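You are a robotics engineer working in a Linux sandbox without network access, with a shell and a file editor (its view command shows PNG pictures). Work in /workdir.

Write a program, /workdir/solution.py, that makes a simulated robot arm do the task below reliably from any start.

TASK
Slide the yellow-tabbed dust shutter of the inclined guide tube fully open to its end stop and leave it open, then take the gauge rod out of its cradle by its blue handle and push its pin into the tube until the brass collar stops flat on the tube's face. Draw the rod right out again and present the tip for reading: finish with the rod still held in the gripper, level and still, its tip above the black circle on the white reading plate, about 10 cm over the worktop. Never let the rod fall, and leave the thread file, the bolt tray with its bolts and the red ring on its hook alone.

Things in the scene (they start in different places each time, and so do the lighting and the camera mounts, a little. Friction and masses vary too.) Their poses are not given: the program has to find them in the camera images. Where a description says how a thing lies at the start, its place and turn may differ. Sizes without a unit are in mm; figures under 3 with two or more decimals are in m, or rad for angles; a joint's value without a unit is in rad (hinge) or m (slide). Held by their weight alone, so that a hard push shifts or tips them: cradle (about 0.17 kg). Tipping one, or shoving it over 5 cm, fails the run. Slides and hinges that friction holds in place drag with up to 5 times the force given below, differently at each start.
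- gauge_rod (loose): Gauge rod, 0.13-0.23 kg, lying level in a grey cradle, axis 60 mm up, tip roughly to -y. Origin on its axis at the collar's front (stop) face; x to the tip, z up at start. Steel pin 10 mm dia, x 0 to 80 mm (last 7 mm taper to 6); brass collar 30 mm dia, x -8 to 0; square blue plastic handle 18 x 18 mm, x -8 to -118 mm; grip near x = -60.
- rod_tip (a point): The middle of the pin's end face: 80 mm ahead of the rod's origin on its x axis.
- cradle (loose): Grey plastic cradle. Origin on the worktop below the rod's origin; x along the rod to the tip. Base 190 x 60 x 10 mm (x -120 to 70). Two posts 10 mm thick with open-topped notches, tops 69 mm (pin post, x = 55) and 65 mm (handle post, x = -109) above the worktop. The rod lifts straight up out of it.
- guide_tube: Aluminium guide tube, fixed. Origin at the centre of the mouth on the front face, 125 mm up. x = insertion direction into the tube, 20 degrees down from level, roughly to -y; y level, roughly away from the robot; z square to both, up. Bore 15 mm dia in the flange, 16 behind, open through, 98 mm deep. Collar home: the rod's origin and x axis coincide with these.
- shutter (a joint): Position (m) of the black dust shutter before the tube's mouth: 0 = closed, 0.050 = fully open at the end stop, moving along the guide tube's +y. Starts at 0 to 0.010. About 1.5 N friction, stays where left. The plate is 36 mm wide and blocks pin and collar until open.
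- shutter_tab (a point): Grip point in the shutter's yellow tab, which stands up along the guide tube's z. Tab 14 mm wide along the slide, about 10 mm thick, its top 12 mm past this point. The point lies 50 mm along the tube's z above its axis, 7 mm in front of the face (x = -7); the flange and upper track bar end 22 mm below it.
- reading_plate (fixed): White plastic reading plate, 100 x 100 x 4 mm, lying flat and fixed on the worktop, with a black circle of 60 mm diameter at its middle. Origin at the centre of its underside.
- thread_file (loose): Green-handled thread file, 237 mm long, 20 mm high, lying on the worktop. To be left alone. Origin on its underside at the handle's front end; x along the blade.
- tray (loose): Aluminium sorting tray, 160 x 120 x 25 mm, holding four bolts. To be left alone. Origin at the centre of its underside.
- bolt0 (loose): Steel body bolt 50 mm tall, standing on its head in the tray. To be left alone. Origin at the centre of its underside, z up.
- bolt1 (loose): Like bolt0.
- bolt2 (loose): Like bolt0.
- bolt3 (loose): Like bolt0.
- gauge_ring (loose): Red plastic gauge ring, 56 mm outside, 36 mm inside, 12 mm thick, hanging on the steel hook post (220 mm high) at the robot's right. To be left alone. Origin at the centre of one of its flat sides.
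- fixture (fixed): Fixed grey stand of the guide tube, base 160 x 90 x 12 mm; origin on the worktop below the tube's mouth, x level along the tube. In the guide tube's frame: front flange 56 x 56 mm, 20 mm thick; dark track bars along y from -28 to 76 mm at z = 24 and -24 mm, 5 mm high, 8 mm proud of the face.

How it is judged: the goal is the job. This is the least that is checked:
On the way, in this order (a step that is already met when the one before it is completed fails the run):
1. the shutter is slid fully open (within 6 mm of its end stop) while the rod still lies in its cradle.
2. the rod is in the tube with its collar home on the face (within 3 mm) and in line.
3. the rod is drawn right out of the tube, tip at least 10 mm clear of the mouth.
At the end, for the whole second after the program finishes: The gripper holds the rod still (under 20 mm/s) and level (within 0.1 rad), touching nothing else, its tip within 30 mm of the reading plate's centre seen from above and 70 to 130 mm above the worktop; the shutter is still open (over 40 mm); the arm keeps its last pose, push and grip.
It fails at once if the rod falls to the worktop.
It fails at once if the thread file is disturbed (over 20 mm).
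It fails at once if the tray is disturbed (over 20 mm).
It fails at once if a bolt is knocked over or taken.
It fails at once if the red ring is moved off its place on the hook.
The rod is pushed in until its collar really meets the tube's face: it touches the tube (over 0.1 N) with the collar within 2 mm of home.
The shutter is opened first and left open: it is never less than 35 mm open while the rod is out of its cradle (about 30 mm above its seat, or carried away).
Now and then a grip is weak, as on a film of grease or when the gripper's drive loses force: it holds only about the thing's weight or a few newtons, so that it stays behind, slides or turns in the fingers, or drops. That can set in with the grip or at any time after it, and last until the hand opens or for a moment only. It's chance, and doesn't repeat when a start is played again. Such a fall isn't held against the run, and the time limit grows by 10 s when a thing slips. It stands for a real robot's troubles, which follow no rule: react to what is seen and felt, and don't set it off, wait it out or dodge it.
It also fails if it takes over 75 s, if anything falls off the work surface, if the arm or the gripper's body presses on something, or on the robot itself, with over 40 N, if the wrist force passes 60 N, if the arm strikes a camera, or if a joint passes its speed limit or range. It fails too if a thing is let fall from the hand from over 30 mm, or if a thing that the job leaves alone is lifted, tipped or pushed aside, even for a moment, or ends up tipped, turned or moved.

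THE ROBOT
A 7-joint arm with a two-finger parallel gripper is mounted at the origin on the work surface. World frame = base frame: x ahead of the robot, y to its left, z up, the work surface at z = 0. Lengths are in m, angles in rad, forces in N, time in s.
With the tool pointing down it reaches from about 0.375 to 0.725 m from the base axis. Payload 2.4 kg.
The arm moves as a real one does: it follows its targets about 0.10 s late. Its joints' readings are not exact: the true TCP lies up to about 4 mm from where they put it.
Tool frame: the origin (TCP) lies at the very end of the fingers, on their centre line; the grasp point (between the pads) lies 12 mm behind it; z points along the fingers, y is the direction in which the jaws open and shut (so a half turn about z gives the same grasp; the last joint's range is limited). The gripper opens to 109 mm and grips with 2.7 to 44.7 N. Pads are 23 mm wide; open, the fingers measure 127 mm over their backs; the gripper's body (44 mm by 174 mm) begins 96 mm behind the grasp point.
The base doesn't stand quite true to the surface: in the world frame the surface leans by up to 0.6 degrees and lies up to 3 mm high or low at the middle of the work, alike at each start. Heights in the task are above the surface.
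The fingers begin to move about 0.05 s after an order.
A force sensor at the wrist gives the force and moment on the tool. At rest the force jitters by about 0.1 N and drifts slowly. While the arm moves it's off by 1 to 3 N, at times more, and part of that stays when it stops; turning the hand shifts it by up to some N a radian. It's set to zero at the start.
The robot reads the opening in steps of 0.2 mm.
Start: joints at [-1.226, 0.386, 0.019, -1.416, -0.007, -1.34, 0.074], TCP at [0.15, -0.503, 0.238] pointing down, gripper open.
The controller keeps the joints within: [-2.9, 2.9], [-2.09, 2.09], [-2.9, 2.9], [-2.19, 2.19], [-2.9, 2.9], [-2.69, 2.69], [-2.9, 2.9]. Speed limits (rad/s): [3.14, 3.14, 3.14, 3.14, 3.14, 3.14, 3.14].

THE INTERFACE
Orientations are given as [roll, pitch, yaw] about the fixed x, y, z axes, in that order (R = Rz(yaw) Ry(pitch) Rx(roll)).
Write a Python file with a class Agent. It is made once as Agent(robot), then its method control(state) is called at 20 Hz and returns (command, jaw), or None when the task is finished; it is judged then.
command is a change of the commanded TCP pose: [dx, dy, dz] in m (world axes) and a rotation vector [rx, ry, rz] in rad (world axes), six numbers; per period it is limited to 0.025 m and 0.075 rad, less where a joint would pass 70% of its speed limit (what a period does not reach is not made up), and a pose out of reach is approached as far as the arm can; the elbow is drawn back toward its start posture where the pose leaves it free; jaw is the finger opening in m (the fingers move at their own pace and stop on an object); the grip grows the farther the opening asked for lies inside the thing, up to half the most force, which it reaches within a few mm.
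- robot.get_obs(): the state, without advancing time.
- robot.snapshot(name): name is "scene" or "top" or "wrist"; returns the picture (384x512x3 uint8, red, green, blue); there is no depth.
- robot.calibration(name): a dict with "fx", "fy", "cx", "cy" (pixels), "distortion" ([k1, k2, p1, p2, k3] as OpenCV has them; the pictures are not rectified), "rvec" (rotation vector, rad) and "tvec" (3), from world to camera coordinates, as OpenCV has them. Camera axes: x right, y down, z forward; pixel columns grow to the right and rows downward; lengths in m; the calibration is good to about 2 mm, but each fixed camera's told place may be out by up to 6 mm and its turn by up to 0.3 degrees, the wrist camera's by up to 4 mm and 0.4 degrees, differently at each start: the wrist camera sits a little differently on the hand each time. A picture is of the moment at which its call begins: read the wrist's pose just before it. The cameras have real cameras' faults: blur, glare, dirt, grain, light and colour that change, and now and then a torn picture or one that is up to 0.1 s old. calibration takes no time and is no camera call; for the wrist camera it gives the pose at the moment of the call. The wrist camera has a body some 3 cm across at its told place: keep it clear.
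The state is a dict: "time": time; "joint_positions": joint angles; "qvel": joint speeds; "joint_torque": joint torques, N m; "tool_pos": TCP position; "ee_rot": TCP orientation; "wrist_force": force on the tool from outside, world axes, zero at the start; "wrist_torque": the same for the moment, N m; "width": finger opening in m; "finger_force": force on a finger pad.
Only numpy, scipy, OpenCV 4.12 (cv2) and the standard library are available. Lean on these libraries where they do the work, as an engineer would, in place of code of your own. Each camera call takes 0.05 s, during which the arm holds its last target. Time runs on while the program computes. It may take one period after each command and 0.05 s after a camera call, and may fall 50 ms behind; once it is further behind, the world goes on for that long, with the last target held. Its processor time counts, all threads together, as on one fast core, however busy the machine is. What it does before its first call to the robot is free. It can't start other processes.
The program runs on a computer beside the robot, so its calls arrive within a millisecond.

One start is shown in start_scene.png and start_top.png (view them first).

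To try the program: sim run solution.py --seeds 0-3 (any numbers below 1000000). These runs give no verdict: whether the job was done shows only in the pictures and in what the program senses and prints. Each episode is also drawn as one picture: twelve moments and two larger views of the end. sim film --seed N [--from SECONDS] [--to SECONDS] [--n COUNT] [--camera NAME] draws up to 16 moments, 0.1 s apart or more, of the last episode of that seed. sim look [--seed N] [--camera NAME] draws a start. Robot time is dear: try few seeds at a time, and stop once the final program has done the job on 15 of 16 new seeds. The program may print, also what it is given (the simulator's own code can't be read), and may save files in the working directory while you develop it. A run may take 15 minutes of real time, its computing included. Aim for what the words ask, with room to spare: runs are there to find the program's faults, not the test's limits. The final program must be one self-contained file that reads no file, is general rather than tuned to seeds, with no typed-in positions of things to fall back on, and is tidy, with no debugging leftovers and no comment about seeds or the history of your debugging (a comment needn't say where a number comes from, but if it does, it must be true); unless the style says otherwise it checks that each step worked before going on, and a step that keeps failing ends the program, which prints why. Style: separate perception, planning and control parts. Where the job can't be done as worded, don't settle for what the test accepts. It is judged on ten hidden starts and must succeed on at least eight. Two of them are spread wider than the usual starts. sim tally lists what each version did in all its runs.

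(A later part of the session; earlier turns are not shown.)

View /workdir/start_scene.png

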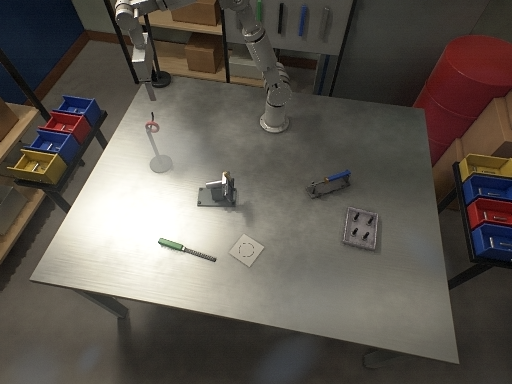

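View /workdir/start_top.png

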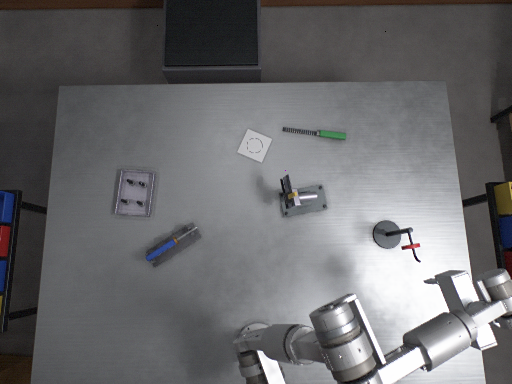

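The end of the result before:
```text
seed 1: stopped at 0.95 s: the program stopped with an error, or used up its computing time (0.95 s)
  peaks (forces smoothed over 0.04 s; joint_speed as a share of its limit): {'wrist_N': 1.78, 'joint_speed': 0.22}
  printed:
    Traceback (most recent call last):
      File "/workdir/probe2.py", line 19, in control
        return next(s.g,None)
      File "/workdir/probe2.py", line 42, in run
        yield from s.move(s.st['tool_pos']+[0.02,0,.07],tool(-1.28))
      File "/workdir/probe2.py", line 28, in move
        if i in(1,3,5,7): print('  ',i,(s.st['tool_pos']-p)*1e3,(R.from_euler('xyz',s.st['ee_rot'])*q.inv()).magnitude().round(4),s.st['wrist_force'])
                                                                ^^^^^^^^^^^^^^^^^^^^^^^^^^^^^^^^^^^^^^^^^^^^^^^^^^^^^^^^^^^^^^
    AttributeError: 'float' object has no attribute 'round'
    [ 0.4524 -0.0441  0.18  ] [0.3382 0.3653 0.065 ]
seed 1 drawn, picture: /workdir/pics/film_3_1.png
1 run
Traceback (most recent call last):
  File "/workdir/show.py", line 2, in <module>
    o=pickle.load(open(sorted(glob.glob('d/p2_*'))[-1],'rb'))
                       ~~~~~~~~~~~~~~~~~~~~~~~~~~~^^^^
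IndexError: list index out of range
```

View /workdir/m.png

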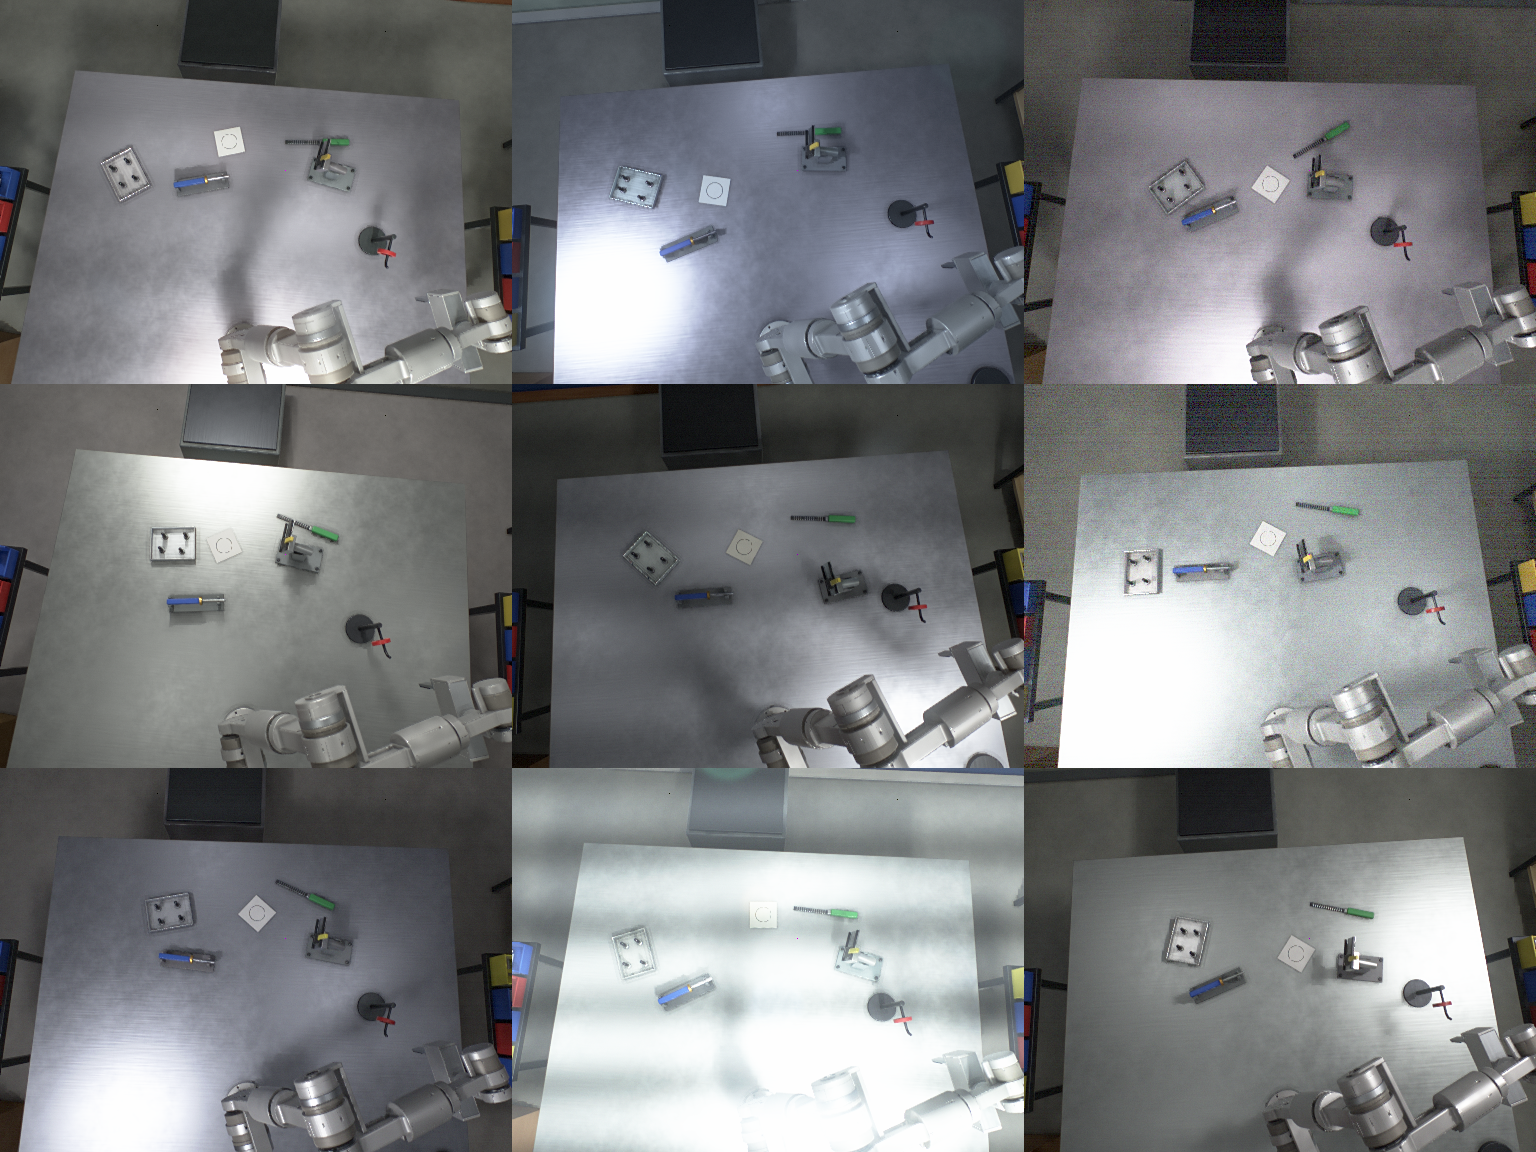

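```bash
cd /workdir; sed -i 's/.magnitude().round(4)/.as_rotvec()/' probe2.py; sim run probe2.py --seeds 1-1; python3 show.py
```

View /workdir/m.png

```text
seed 1: ran (19.15 s)
  peaks (forces smoothed over 0.04 s; joint_speed as a share of its limit): {'wrist_N': 2.78, 'joint_speed': 0.39}
  printed:
    [ 0.4524 -0.0441  0.18  ] [0.3382 0.3653 0.065 ]
       1 [-2.5428 -1.0009 -1.3586] [-0.0024  0.0006  0.0011] [0.1607 0.0485 0.5859]
       3 [-2.8073 -0.8416  0.5134] [-0.0017  0.0019 -0.0016] [-0.0855 -0.1465  0.2395]
       5 [-2.9436 -0.9678  1.042 ] [-0.002   0.0023 -0.002 ] [-0.0288  0.0176 -0.1716]
       7 [-2.9788 -1.1412  1.3212] [-0.0025  0.0024 -0.0022] [ 0.1748 -0.0729  0.1441]
    1.25 [ 0.1731 -0.5016  0.3072] [-1.2043  0.3723  0.0453 -1.2362 -0.0197 -1.532   0.1208]
       1 [-0.5362 -0.4137  0.0572] [-0.0006  0.0002  0.0007] [-0.6954 -0.3243  0.0679]
       3 [-0.2562 -0.8337  0.0015] [-0.0011  0.0003 -0.0011] [-0.4175 -0.3165  0.0358]
       5 [-0.1855 -0.9808 -0.0412] [-0.0007  0.0004 -0.0016] [-0.5284 -0.5985  0.1056]
       7 [-0.1323 -0.9284 -0.0692] [-0.0004  0.0004 -0.0015] [-0.4794 -0.1331  0.0451]
    4.75 [0.4524 0.0159 0.28  ] [-0.0921  0.1843  0.2527 -1.5735 -0.0469 -1.3902  1.7365]
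       1 [-0.2941 -3.5592  2.7004] [-0.0035  0.0019 -0.0085] [-0.615  -2.6396 -0.2235]
       3 [ 0.3896 -1.3292  0.9382] [ 0.0004 -0.0003 -0.0028] [-0.7413 -0.9795 -0.3369]
       5 [1.416  1.9397 0.5583] [ 0.0014 -0.0032  0.0045] [-0.5265 -0.6488 -0.0043]
       7 [0.4452 2.6142 0.2188] [ 0.0011 -0.0008  0.0072] [-0.6124 -0.1037 -0.2373]
    5.6 [ 0.4524 -0.0141  0.21  ] [-0.0696  0.2368  0.1537 -1.7086 -0.0375 -1.1983  1.6563]
       1 [-0.7953 -0.1963 -0.4294] [ 0.0073  0.0006 -0.0002] [-0.6304  1.6748  0.5106]
       3 [-1.3809 -1.2406 -0.9556] [ 0.0006  0.0014 -0.0036] [-0.928  -0.1152 -0.06  ]
       5 [-0.8842 -2.477  -0.6149] [-0.0015  0.0002 -0.0061] [-0.3677 -0.0679  0.2066]
       7 [-0.5834 -3.037  -0.4025] [-0.0014 -0.0001 -0.0075] [-0.4448  0.2773  0.4673]
    6.55 [0.4524 0.0759 0.18  ] [ 0.2524  0.3052  0.1349 -1.7394 -0.2159 -1.1738  2.0512]
       1 [-0.4131  2.8336 -0.4998] [0.0071 0.0025 0.0053] [-0.3766  1.4006  1.1241]
       3 [0.1495 1.5399 0.1768] [0.0019 0.0003 0.0026] [-0.6915  0.917   0.9767]
       5 [0.3638 0.4653 0.6952] [-0.0001 -0.0003  0.0009] [-0.6258  0.8898  1.0826]
       7 [ 0.4511 -0.1228  0.584 ] [ 0.0002 -0.0001 -0.0006] [-0.6045  0.7617  1.341 ]
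    7.75 [0.4524 0.0959 0.15  ] [ 0.602   0.5304  0.0314 -1.677  -0.5022 -1.3498  2.4197]
       1 [-0.1837  0.7531 -0.4831] [ 0.0002 -0.0004  0.0028] [-1.3892  0.7306  0.9932]
       3 [-0.2867  0.6256 -0.3673] [ 0.0001 -0.0003  0.0008] [-1.4101  0.7737  1.0094]
       5 [-0.3156  0.7475 -0.4368] [ 0.0003 -0.0002  0.0006] [-1.5582  0.6926  0.6696]
       7 [-0.3206  1.1536 -0.5967] [0.0009 0.0001 0.001 ] [-1.4992  0.747   0.7277]
    9.5 [0.4524 0.0559 0.18  ] [ 0.4228  0.6037 -0.0947 -1.3905 -0.1817 -1.5916  2.6687]
       1 [-0.3425 -0.1684  0.528 ] [-0.0014  0.0009  0.0019] [0.5144 1.6717 0.8062]
       3 [-0.2795 -0.7705  0.5161] [-0.0006  0.0003  0.0009] [0.433  1.2282 0.778 ]
       5 [-0.3196 -0.8195  0.5255] [-0.0001 -0.0002  0.0005] [0.3833 1.5752 0.689 ]
       7 [-0.4111 -0.7117  0.5387] [ 0.0002 -0.0005  0.0005] [0.335  1.4571 0.884 ]
    12.6 [0.4224 0.0059 0.22  ] [ 0.3605  0.0827 -0.0557 -1.949  -0.3147 -0.9948  1.2621]
       1 [-0.4446  1.4721 -0.5446] [ 0.0007 -0.0011  0.0039] [-0.1942 -0.1706  0.0344]
       3 [ 0.0892  1.128  -0.4217] [ 0.0007 -0.0008  0.0009] [-0.4779 -0.291  -0.0729]
       5 [ 0.6719  0.5559 -0.3654] [ 0.0006 -0.0006 -0.001 ] [-0.514  -0.3192  0.002 ]
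       7 [ 1.3414 -0.0959 -0.355 ] [ 0.0005 -0.0004 -0.0026] [-0.3541 -0.5547  0.2164]
    15.0 [0.3382 0.3653 0.225 ] [ 0.835   0.3291  0.0808 -1.5376 -0.0273 -1.2753  2.4919]
       1 [-3.0702  2.7596 -0.8884] [0.0044 0.0043 0.0087] [-0.7688  0.7799  0.5446]
       3 [-1.6502  1.8601 -0.1528] [0.0014 0.0018 0.0055] [-1.0028  1.1061  0.9436]
       5 [-0.3608  0.9093  0.3441] [0.0006 0.0002 0.003 ] [-0.495   1.3076  0.9636]
       7 [ 0.5213 -0.0721  0.3394] [0.0004 0.0007 0.0001] [-0.4662  0.9611  0.9252]
    16.4 [0.3382 0.3953 0.125 ] [ 1.0527  0.7701  0.0567 -1.2273 -0.2655 -1.6179  2.7242]
       1 [-1.5659  0.3809 -0.6892] [-0.008   0.0017  0.0022] [-0.2619 -0.2659 -0.1664]
       3 [-1.784   0.8658 -0.7848] [-0.0035  0.0014  0.0031] [-0.5593 -0.25    0.1035]
       5 [-1.3384  0.6633 -0.7161] [-0.0021  0.0008  0.0023] [-0.3165  0.0649 -0.202 ]
       7 [-0.9472  0.3258 -0.5881] [-0.0015  0.0004  0.0013] [-0.6683 -0.1839 -0.1021]
    17.8 [0.3382 0.3653 0.125 ] [ 0.8819  0.4251  0.0224 -1.703  -0.0117 -1.0151  2.4771]
seed 1 drawn, picture: /workdir/pics/film_4_1.png
1 run
```

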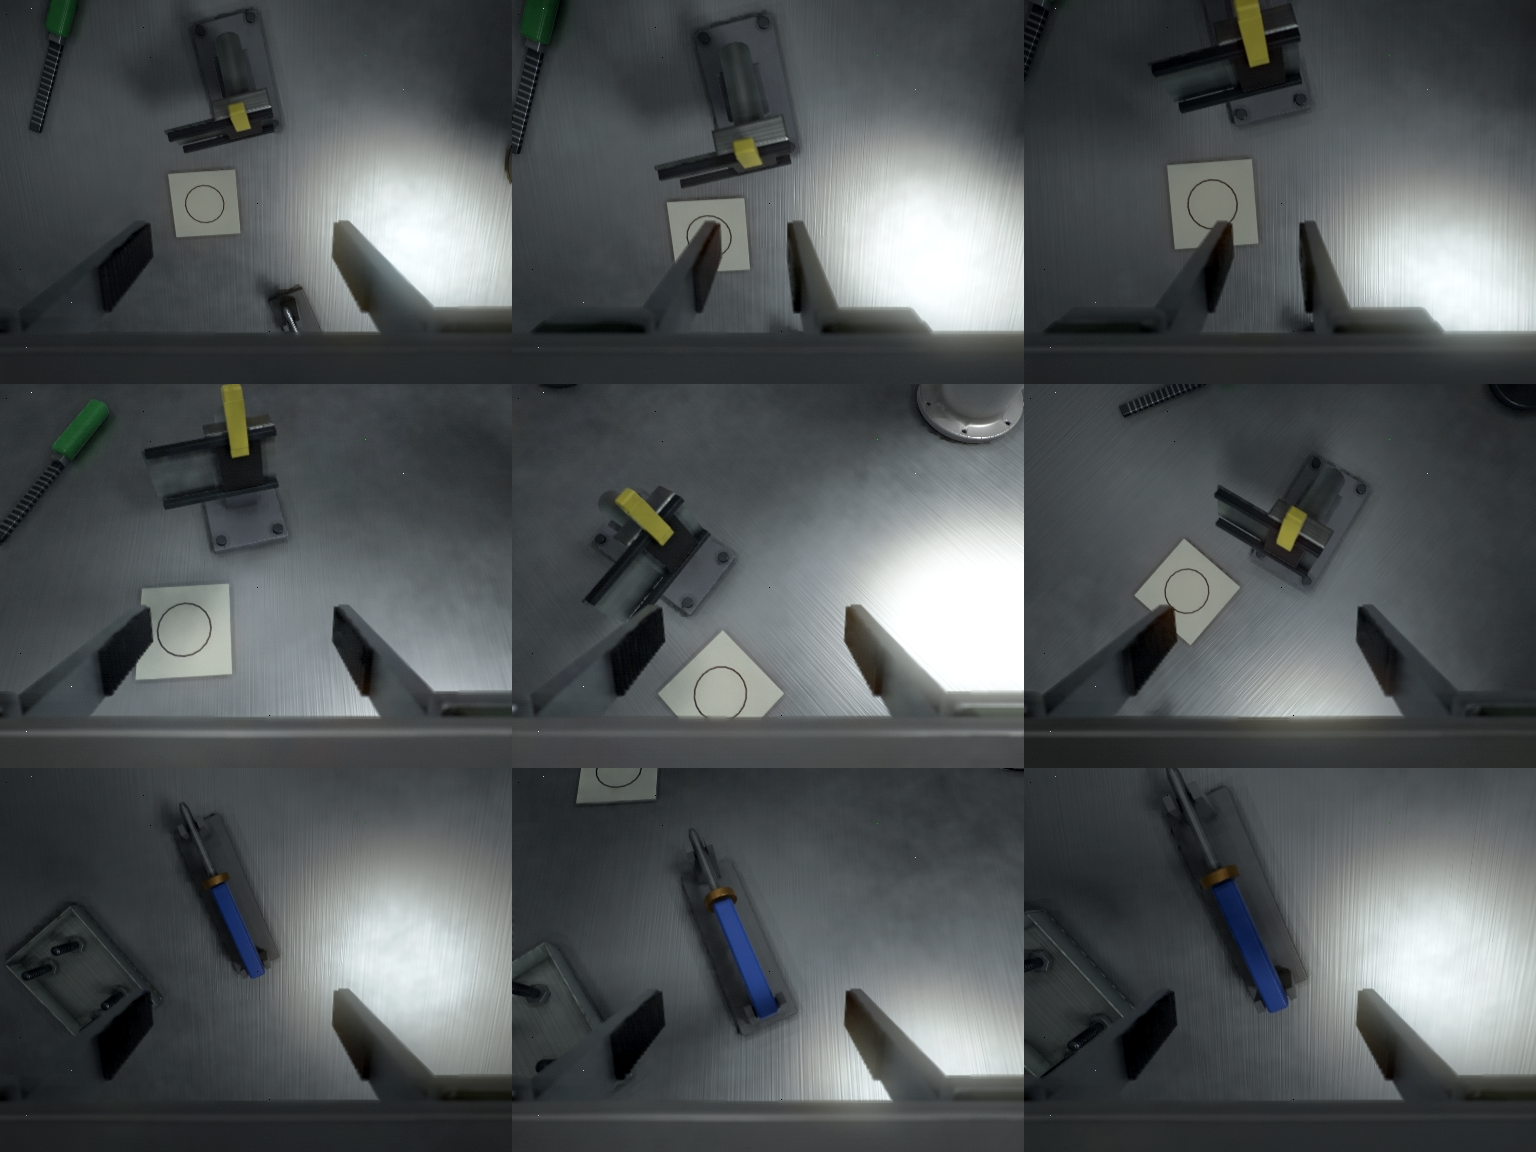

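```bash
cd /workdir; python3 -c "
import pickle,sys,glob,cv2,numpy as np
o=pickle.load(open(sorted(glob.glob('d/p2_*'))[-1],'rb'))
d={x[0]:x[4][...,::-1] for x in o}
def z(k,u,v,w=190): 
    return cv2.resize((255*np.clip(d[k][v:v+w,u:u+w]/190.,0,1)**.7).astype(np.uint8),(760,760),interpolation=cv2.INTER_CUBIC)
cv2.imwrite('m.png',np.vstack([np.hstack([z('f1',120,0),z('f3',120,0)]),np.hstack([z('f4',50,70),z('f5',170,50)])]))
cv2.imwrite('m2.png',np.vstack([np.hstack([z('f3',0,190),z('f3',310,190)]),np.hstack([z('f2',130,170),z('r1',100,50,220)])]))
"
```

View /workdir/m.png

View /workdir/m2.png

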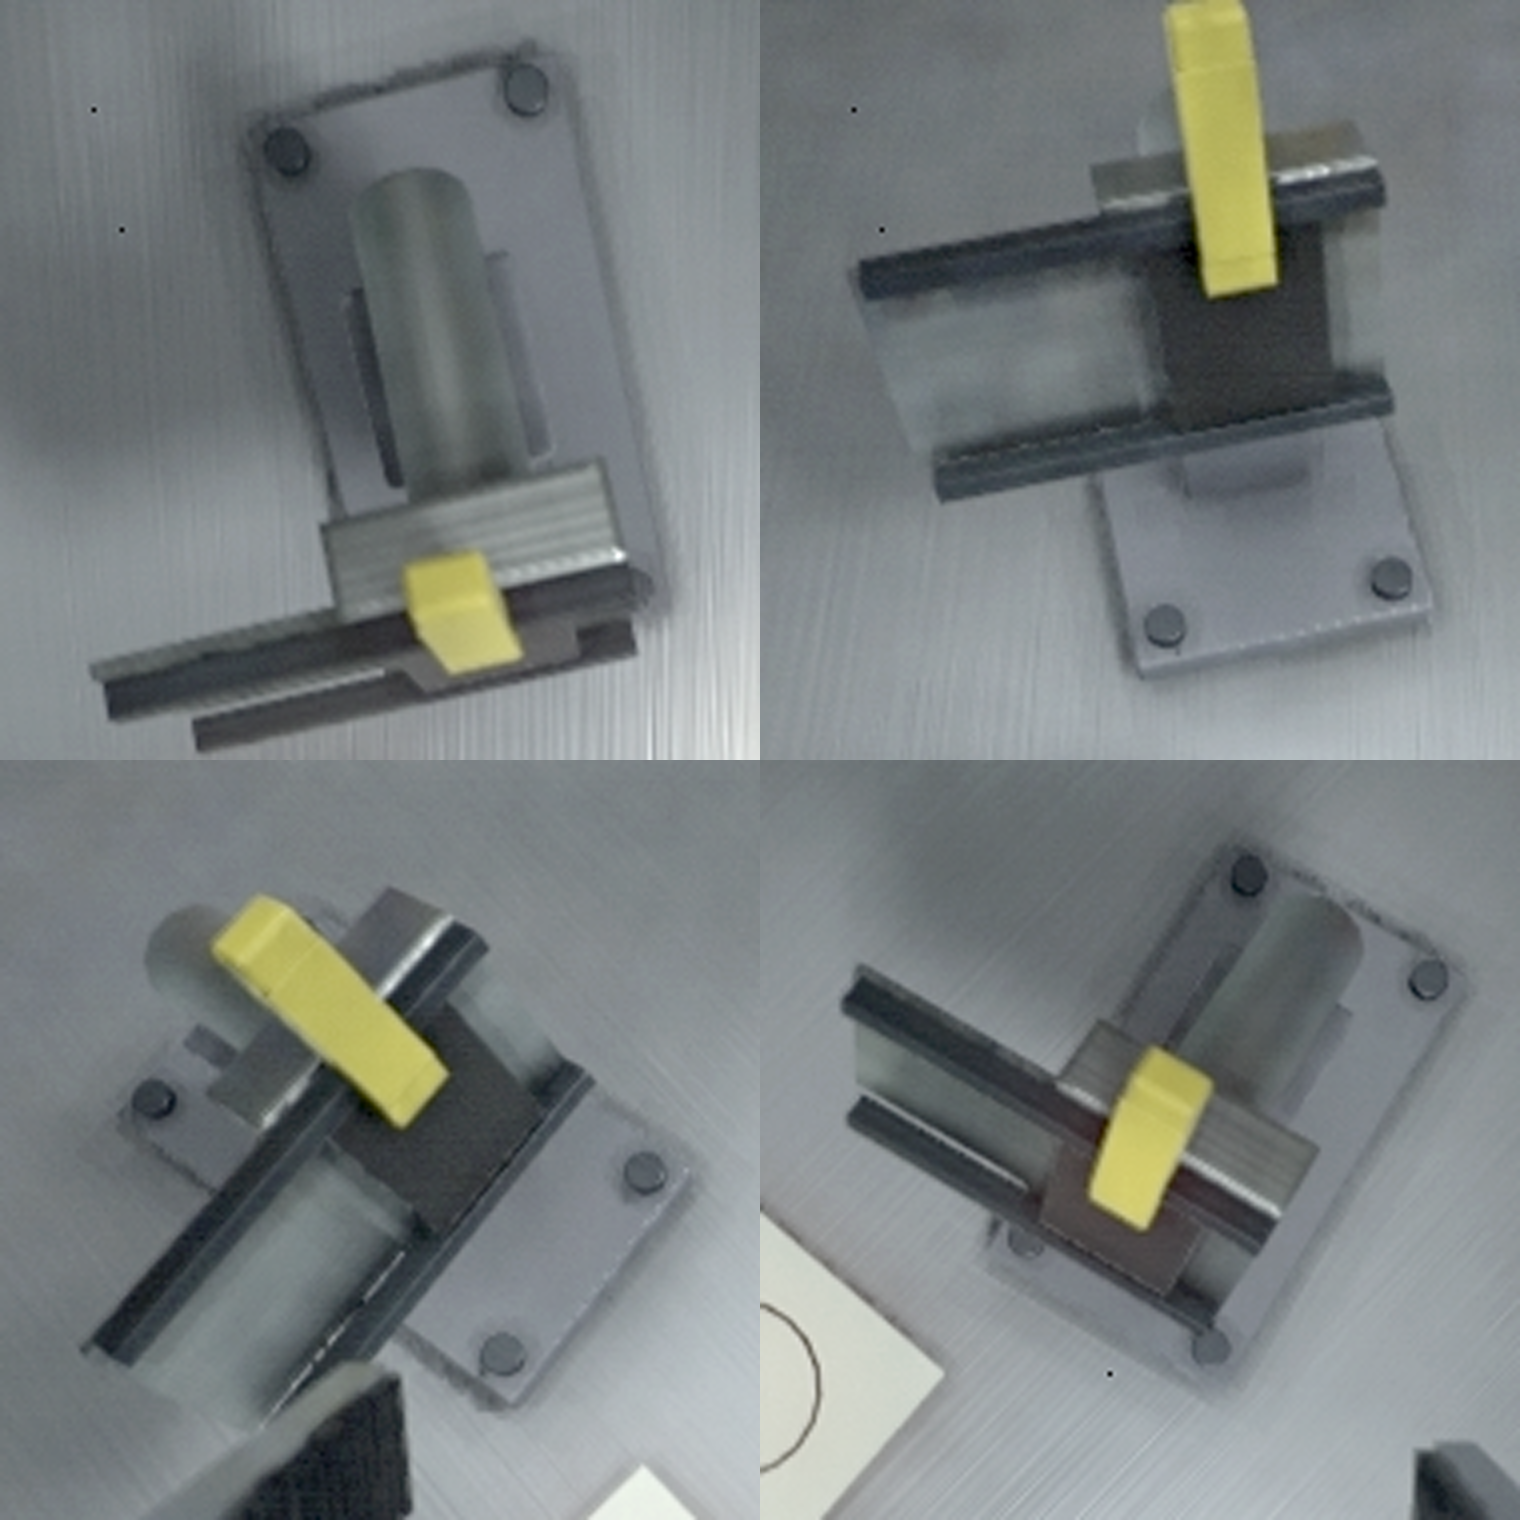

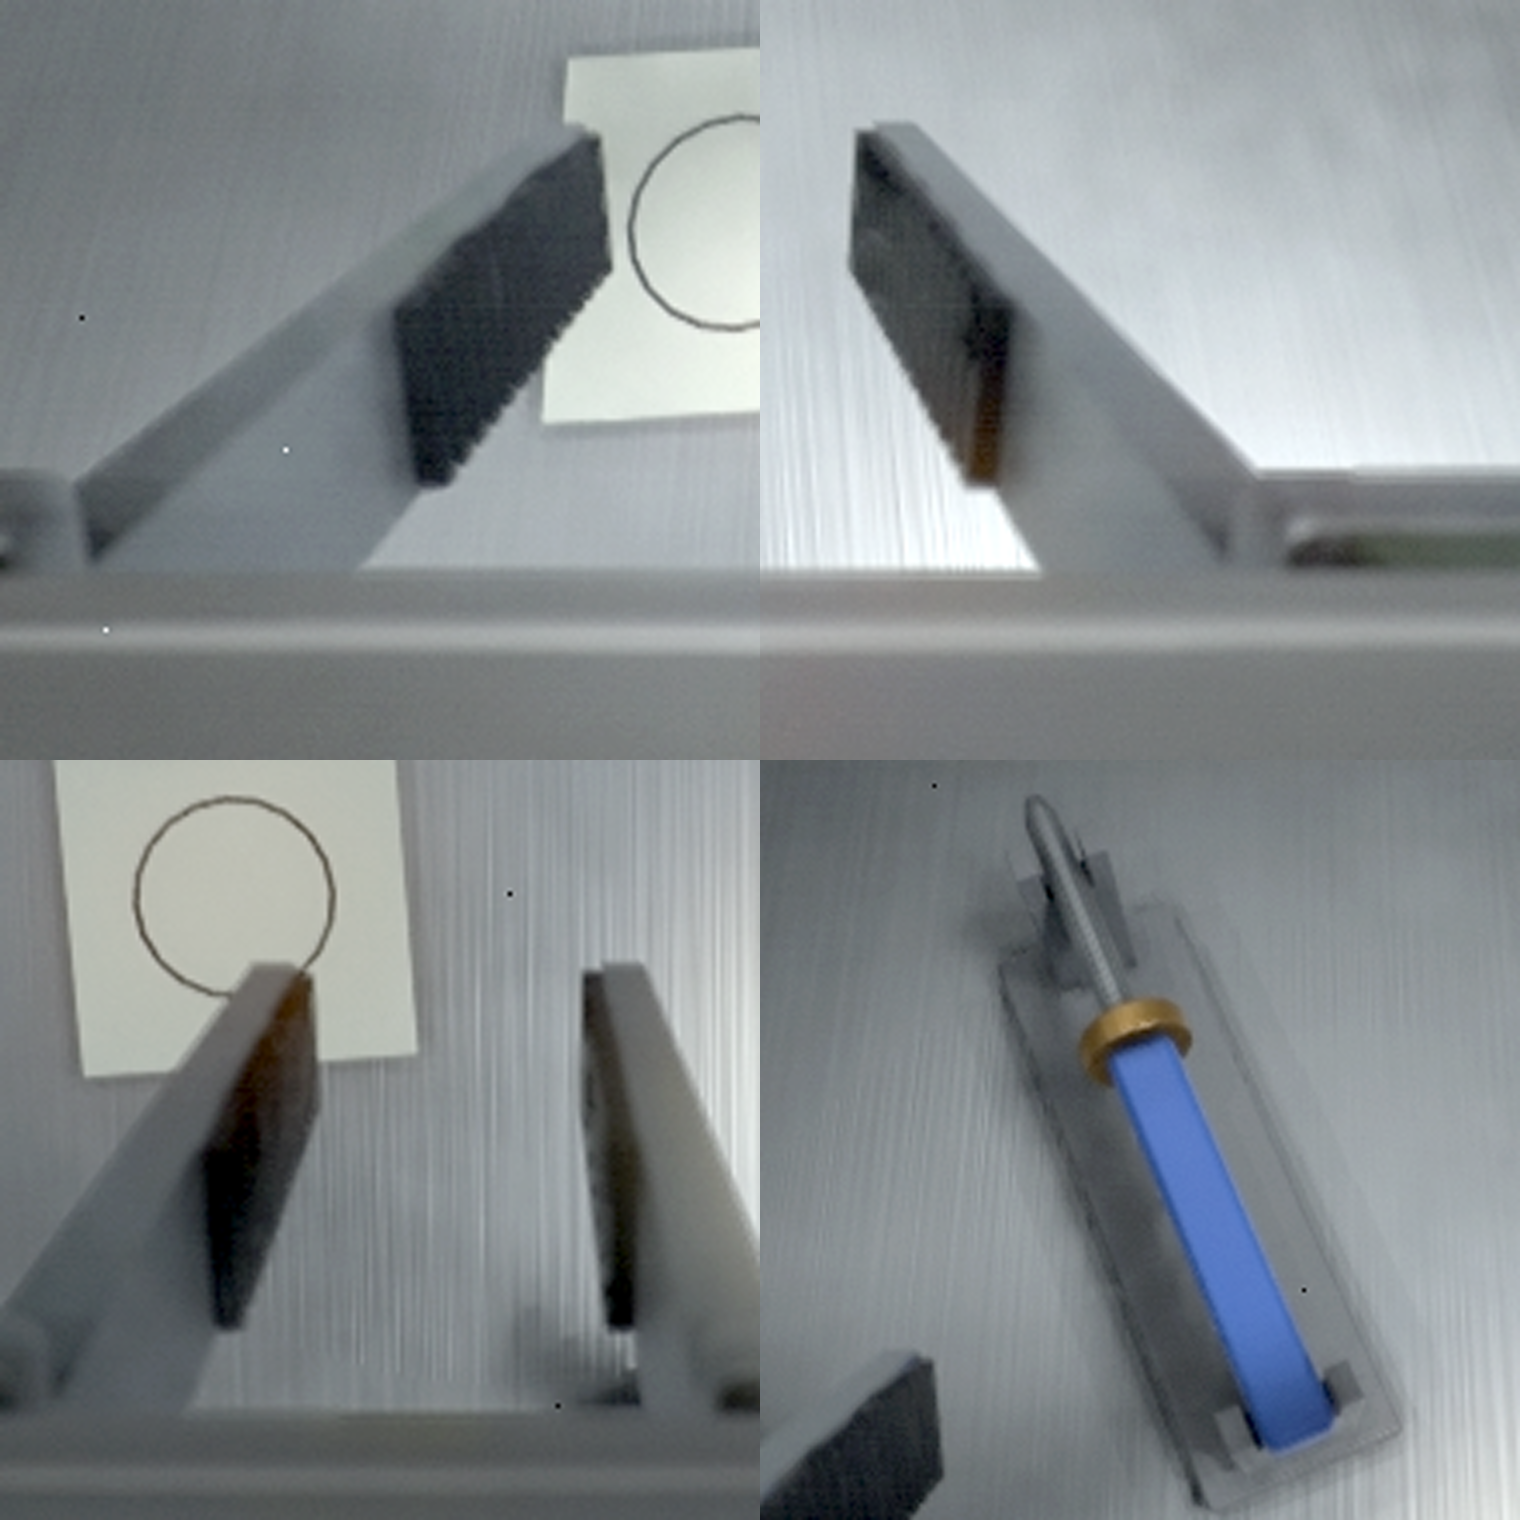

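```bash
cd /workdir; cat > vis.py <<'E'
import cv2
import numpy as np
from scipy.optimize import least_squares
from scipy.spatial import ConvexHull
from scipy.spatial.transform import Rotation

MM = 1e-3

def pose(position=(0, 0, 0), roll=0.0, pitch=0.0, yaw=0.0):
    T = np.eye(4)
    T[:3, :3] = Rotation.from_euler("xyz", [roll, pitch, yaw]).as_matrix()
    T[:3, 3] = position
    return T

def shift(x=0.0, y=0.0, z=0.0):
    T = np.eye(4)
    T[:3, 3] = x, y, z
    return T

inv = np.linalg.inv

def apply(T, points):
    return np.asarray(points) @ T[:3, :3].T + T[:3, 3]

class Part:
    def __init__(self, vertices_mm, cue):
        self.vertices = np.array(vertices_mm, float) * MM
        self.planes = np.unique(ConvexHull(self.vertices).equations.round(7), axis=0)
        self.cue = cue
    def first_hit(self, eye, rays):
        height = self.planes[:, :3] @ eye + self.planes[:, 3]
        slope = rays @ self.planes[:, :3].T
        t = -height / np.where(np.abs(slope) < 1e-12, 1e-12, slope)
        enter = np.where(slope < 0, t, 0).max(1)
        leave = np.where(slope >= 0, t, np.inf).min(1)
        return np.where(enter < leave, enter, np.inf)

def box(xs, ys, zs, cue=None):
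    return Part([(x, y, z) for x in xs for y in ys for z in zs], cue)

def turned(profile, cue=None):
    angles = np.linspace(0, 2 * np.pi, 24, endpoint=False)
    return Part([(x, r * np.cos(a), r * np.sin(a)) for x, r in profile for a in angles], cue)

class View:
    def __init__(self, image, calibration, state):
        c = calibration
        self.rgb = image.astype(np.float32)
        self.K = np.array([[c["fx"], 0, c["cx"]], [0, c["fy"], c["cy"]], [0, 0, 1]])
        self.distortion = np.array(c["distortion"], float)
        world_in_camera = shift(*c["tvec"])
        world_in_camera[:3, :3] = Rotation.from_rotvec(c["rvec"]).as_matrix()
        self.camera = inv(world_in_camera)
        self.tool = pose(state["tool_pos"], *state["ee_rot"])
        self.width = state["width"]
        r, g, b = cv2.split(cv2.GaussianBlur(self.rgb, (0, 0), 0.7))
        grey = (r + g + b) / 3
        self.cues = {"dark": -grey, "edge": grey, "yellow": (r + g) / 2 - b, "brass": r - b, "blue": b - (r + g) / 2}
    def project(self, points):
        zero = np.zeros(3)
        return cv2.projectPoints(np.ascontiguousarray(points), zero, zero, self.K, self.distortion)[0][:, 0]
    def rays(self, pixels):
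        flat = cv2.undistortPoints(np.asarray(pixels, float).reshape(-1, 1, 2), self.K, self.distortion)[:, 0]
        return np.c_[flat, np.ones(len(flat))]

def outline(view, bodies, count, spacing=4.0):
    """bodies: list of (parts, pose in camera); first count are sampled"""
    parts=[(i,p) for i,(ps,_) in enumerate(bodies) for p in ps]
    P,N,U,O=[],[],[],[]
    for k,(i,part) in enumerate(parts):
        if i>=count or part.cue is None: continue
        seen=apply(bodies[i][1],part.vertices)
        if seen[:,2].min()<0.02: continue
        flat=(seen[:,:2]/seen[:,2:]*view.K[0,0])
        ring=cv2.convexHull(flat.astype(np.float32),returnPoints=False)[:,0]
        a,b=ring,np.roll(ring,-1)
        side=flat[b]-flat[a]; length=np.linalg.norm(side,axis=1)+1e-9; end=np.cumsum(length)
        s=np.arange(spacing/2,end[-1],spacing); j=np.searchsorted(end,s); f=1-(end[j]-s)/length[j]
        P.append(part.vertices[a[j]]*(1-f[:,None])+part.vertices[b[j]]*f[:,None])
        N.append(np.c_[side[j,1],-side[j,0]]/length[j,None]); O.append(np.full(len(j),k))
        U.append(view.project(apply(bodies[i][1],P[-1])))
    P,N,U,O=map(np.concatenate,(P,N,U,O))
    rays=view.rays(np.r_[U-1.0*N,U+2.0*N])
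    hits=[]
    for i,part in parts:
        T=inv(bodies[i][1]); hits.append(part.first_hit(T[:3,3],rays@T[:3,:3].T))
    hits=np.array(hits); first=np.where(np.isfinite(hits.min(0)),hits.argmin(0),-1)
    cues=np.array([p.cue or '' for _,p in parts]+[''])
    inner,outer=first[:len(O)],first[len(O):]
    keep=(inner==O)&(cues[outer]!=cues[O])&(U>4).all(1)&(U<[507,379]).all(1)
    body=np.array([i for i,_ in parts])[O]
    return P[keep],N[keep],U[keep],body[keep],cues[O][keep],O[keep]

def find_edges(view,U,N,cue,reach):
    t=np.arange(-reach-1,reach+1.01,0.5)
    prof=np.zeros((len(U),len(t)),np.float32)
    T=np.c_[-N[:,1],N[:,0]]
    for name in set(cue):
        m=cue==name
        for along in (-1.3,0,1.3):
            g=((U[m]+along*T[m])[:,None]+t[:,None]*N[m][:,None]).astype(np.float32)
            prof[m]+=cv2.remap(view.cues[name],g,None,cv2.INTER_LINEAR,borderMode=cv2.BORDER_REPLICATE)/3
    drop=prof[:,:-2]-prof[:,2:]; t=t[1:-1]
    drop[cue=='edge']=np.abs(drop[cue=='edge'])
    peak=(drop[:,1:-1]>=drop[:,:-2])&(drop[:,1:-1]>drop[:,2:])
    sc=np.where(peak,drop[:,1:-1],0)*np.exp(-.5*(t[1:-1]/reach)**2)
    j=sc.argmax(1)+1; i=np.arange(len(U))
    a,b,c=drop[i,j-1],drop[i,j],drop[i,j+1]
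    off=t[j]+0.25*(a-c)/np.minimum(a-2*b+c,-1e-6)
    strength=sc.max(1)
    return np.where(strength>0,off,0),strength

def fit(views,scene,count,x0,sigma,reaches=(8,5,3,2),prior=None):
    x=np.array(x0,float); sigma=np.array(sigma); prior=x.copy() if prior is None else prior
    for reach in reaches:
        data=[]
        for v in views:
            P,N,U,B,C,O=outline(v,scene(x,v),count)
            off,st=find_edges(v,U,N,C,reach)
            w=st/(st+4)*(st>1.5)
            data.append((v,P,N,U+off[:,None]*N,B,w,O))
        def errs(x):
            out=[]
            for v,P,N,E,B,w,O in data:
                Ts=np.array([T for _,T in scene(x,v)[:count]])[B]
                q=np.einsum('nij,nj->ni',Ts[:,:3,:3],P)+Ts[:,:3,3]
                out.append(((v.project(q)-E)*N).sum(1))
            return np.concatenate(out)
        W=np.concatenate([d[5] for d in data]); sc=reach/4
        def res(z):
            e=errs(prior+z*sigma)
            return np.r_[W*np.sign(e)*sc*np.sqrt(np.log1p((e/sc)**2)),z]
        x=prior+sigma*least_squares(res,(x-prior)/sigma,method='trf',max_nfev=6,diff_step=None).x
    e=errs(x)
    return x,((np.abs(e)<1)&(W>0)).mean(),data,e

def draw(view,bodies,count,box=None,s=4):
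    im=(255*np.clip(view.rgb[...,::-1]/np.percentile(view.rgb,92),0,1)**.7).astype(np.uint8)
    im=cv2.resize(im,None,fx=s,fy=s,interpolation=cv2.INTER_CUBIC)
    P,N,U,B,C,O=outline(view,bodies,count,2.5)
    for u in U: cv2.circle(im,tuple(np.round((u+.5)*s-.5).astype(int)),1,(0,0,255),-1)
    if box is None: return im
    c=(U.min(0)+U.max(0))/2; u,v=np.clip(c-np.array(box)/2,0,np.array([512,384])-box).astype(int)
    return im[v*s:(v+box[1])*s,u*s:(u+box[0])*s]
E
cat > t1.py <<'E'
from vis import *
import pickle,glob,time
np.set_printoptions(precision=4,suppress=True,linewidth=160)
o=pickle.load(open(sorted(glob.glob('d/p2_*'))[-1],'rb'))
V={x[0]:View(x[4],x[3],x[2]) for x in o}
def pads(w,hw=10.,hw2=11.5,L=45,z0=0):
    return [Part([(x*h,s*(w*500+y),z) for x in(-1,1) for y in (0,3) for z,h in((z0,hw),(-L,hw2))],'dark') for s in(-1,1)]
vs=[V[k] for k in('f3','f2','r1')]
def sc(x,v): return [(pads(v.width,*G),inv(shift(*(v.tool[:3,:3]@x))@v.camera)@v.tool)]
G=(10.5,10.5,45,0)
x,q,_,_=fit(vs,sc,1,[0,0,0],[.003]*3); print(x,q)
cv2.imwrite('m.png',np.vstack([draw(v,sc(x,v),1,(340,120)) for v in vs]))
E
python3 t1.py
```

View /workdir/m.png

```text
[0.0027 0.0037 0.0016] 0.6603053435114504
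```

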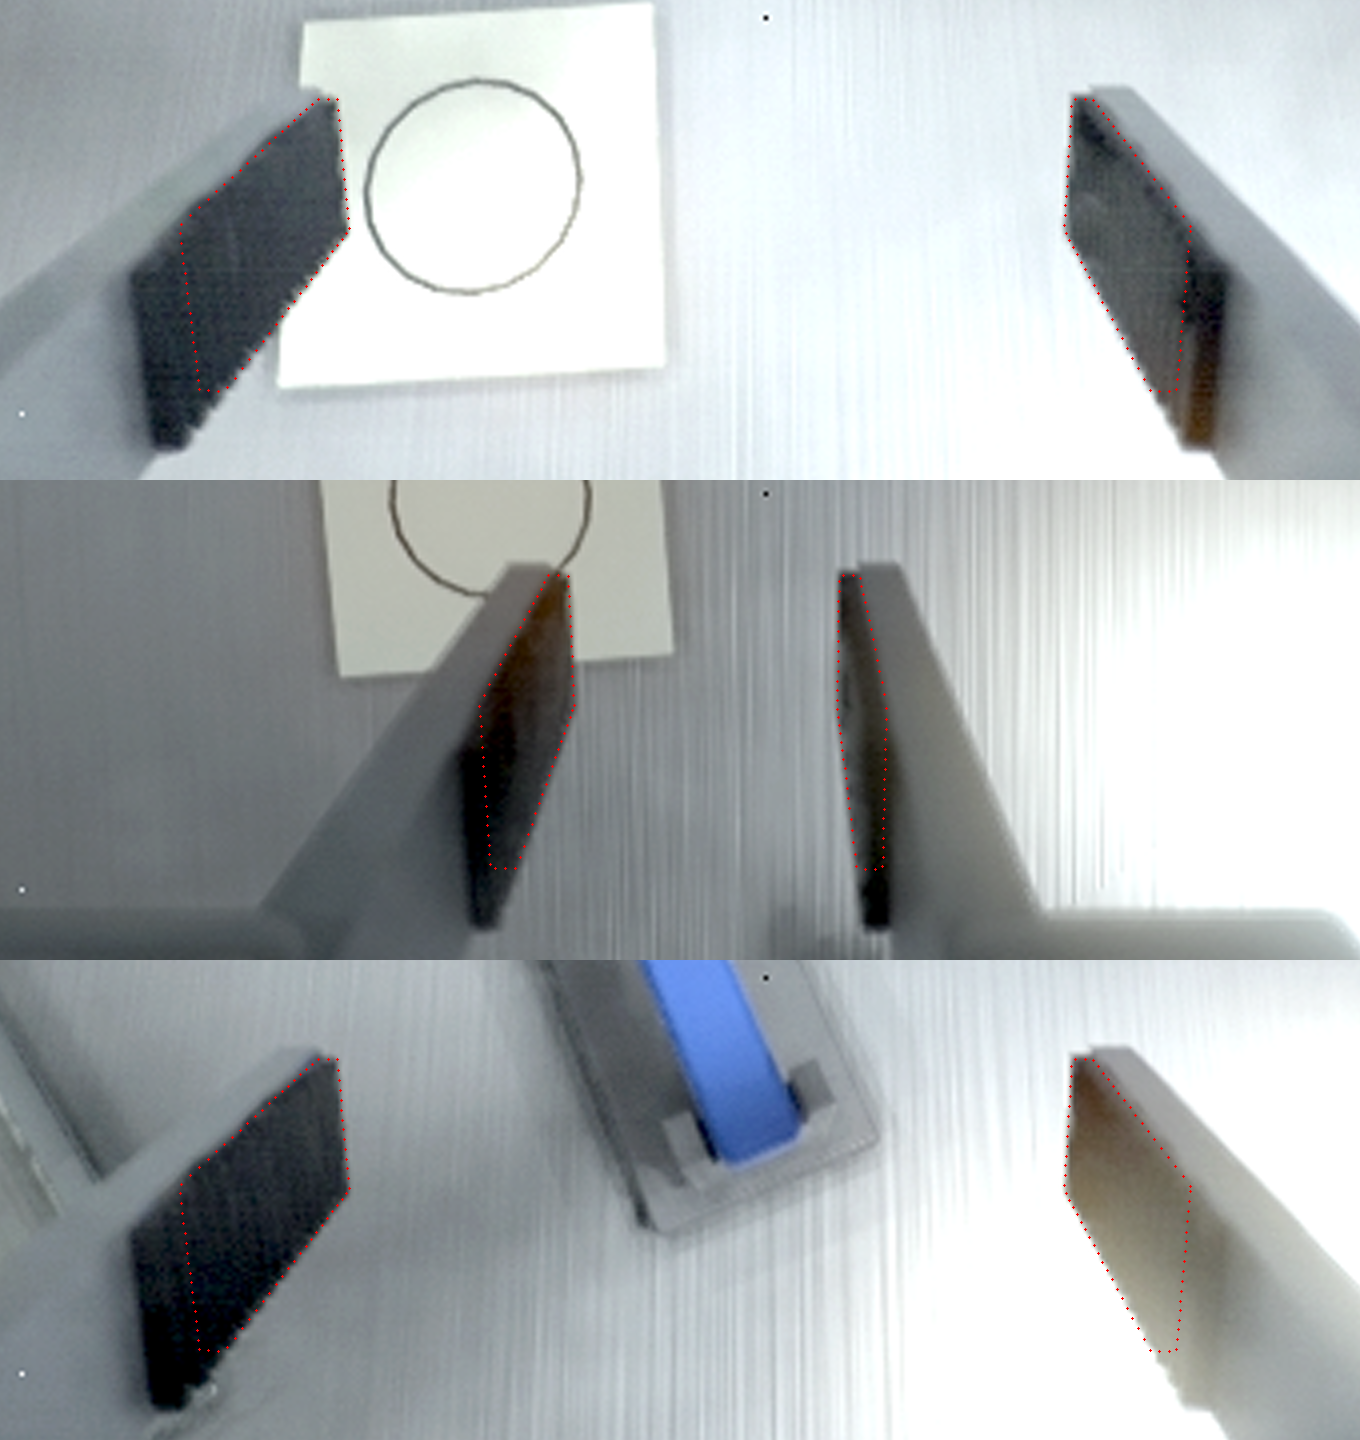

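```bash
cd /workdir; cat > t2.py <<'E'
exec(open('t1.py').read().split("G=(10.5")[0])
from scipy.optimize import minimize
def cost(vs,sc,n,x):
    t=0;m=0
    for v in vs:
        P,N,U,B,C,O=outline(v,sc(x,v),n,2)
        off,st=find_edges(v,U,N,C,3); e=np.where(st>2,off,3); t+=np.log1p((e/.6)**2).sum(); m+=len(e)
    return t/m
G=(10.5,10.5,53,0)
x,q,_,_=fit(vs,sc,1,[0,0,0],[.003]*3); print(x,q)
for G in [(a,b,L,0) for a in(10,10.5,11,11.5) for b in (a,) for L in (52,53,54,55)]:
    xx,q,_,_=fit(vs,sc,1,x,[.003]*3); print(G,xx,round(q,3),round(cost(vs,sc,1,xx),3))
M=x
def cam(v): return inv(shift(*(v.tool[:3,:3]@M))@v.camera)
FIX=[box((-8,0),(-28,76),(21.5,26.5),'dark'),box((-8,0),(-28,76),(-26.5,-21.5),'dark'),box((0,20),(-28,28),(-28,28),'edge'),box((0,4),(28,76),(-26.5,26.5)),turned([(20,13),(98,13)])]
SH=[box((-12,-2),(-7,7),(28,62),'yellow'),box((-12,-8),(-7,7),(13,28),'yellow'),box((-5,-2),(-18,18),(-21,21),'dark')]
def fs(x,v):
    T=cam(v)@pose(x[:3],0,np.radians(20),x[3]); return [(FIX,T),(SH,T@shift(y=x[4]))]
vs=[V[f'f{i}'] for i in range(6)]
x=np.array([.4524-.008,-.0441+.01,.125,-1.57+.22,.005])
t=time.time();x,q,_,_=fit(vs,fs,2,x,[.01,.01,.005,.1,.005],(14,10,8,5,3,2)); print(x,q,time.time()-t)
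ims=[]
for v in vs:
    xx,q,_,_=fit([v],fs,2,x,[.01,.01,.005,.1,.005],(5,3,2)); print(xx,q)
    ims.append(draw(v,fs(xx,v),2,(170,150),4))
cv2.imwrite('m.png',np.vstack([np.hstack(ims[:3]),np.hstack(ims[3:])]))
E
python3 t2.py
```

View /workdir/m.png

```text
[0.0027 0.0036 0.0015] 0.6722972972972973
(10, 10, 52, 0) [0.0034 0.0036 0.0065] 0.573 1.301
(10, 10, 53, 0) [0.0034 0.0036 0.0055] 0.589 1.277
(10, 10, 54, 0) [0.0034 0.0036 0.0045] 0.582 1.19
(10, 10, 55, 0) [0.0034 0.0036 0.0034] 0.708 1.11
(10.5, 10.5, 52, 0) [0.0028 0.0036 0.0066] 0.705 1.025
(10.5, 10.5, 53, 0) [0.0028 0.0036 0.0055] 0.706 0.996
(10.5, 10.5, 54, 0) [0.0028 0.0036 0.0045] 0.696 0.908
(10.5, 10.5, 55, 0) [0.0028 0.0036 0.0034] 0.812 0.819
(11, 11, 52, 0) [0.0024 0.0036 0.0065] 0.766 0.841
(11, 11, 53, 0) [0.0025 0.0036 0.0054] 0.783 0.799
(11, 11, 54, 0) [0.0025 0.0036 0.0043] 0.797 0.698
(11, 11, 55, 0) [0.0025 0.0036 0.0032] 0.921 0.589
(11.5, 11.5, 52, 0) [0.0021 0.0037 0.0063] 0.617 1.106
(11.5, 11.5, 53, 0) [0.0022 0.0037 0.005 ] 0.645 1.047
(11.5, 11.5, 54, 0) [0.0023 0.0037 0.0039] 0.709 0.925
(11.5, 11.5, 55, 0) [0.0023 0.0037 0.0029] 0.77 0.847
[ 0.4519 -0.0333  0.1269 -1.3507  0.0037] 0.20292504570383912 0.21491003036499023
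[ 0.4529 -0.0342  0.1254 -1.4123  0.0012] 0.25547445255474455
[ 0.4526 -0.033   0.1254 -1.3558  0.0037] 0.24603174603174602
[ 0.4516 -0.0337  0.1252 -1.3156  0.0026] 0.27802690582959644
[ 0.4535 -0.0404  0.1202 -1.3808  0.0041] 0.34101382488479265
[ 0.4528 -0.0366  0.1211 -1.3616  0.003 ] 0.18840579710144928
[ 0.4511 -0.0324  0.1295 -1.3219  0.0006] 0.27586206896551724
```

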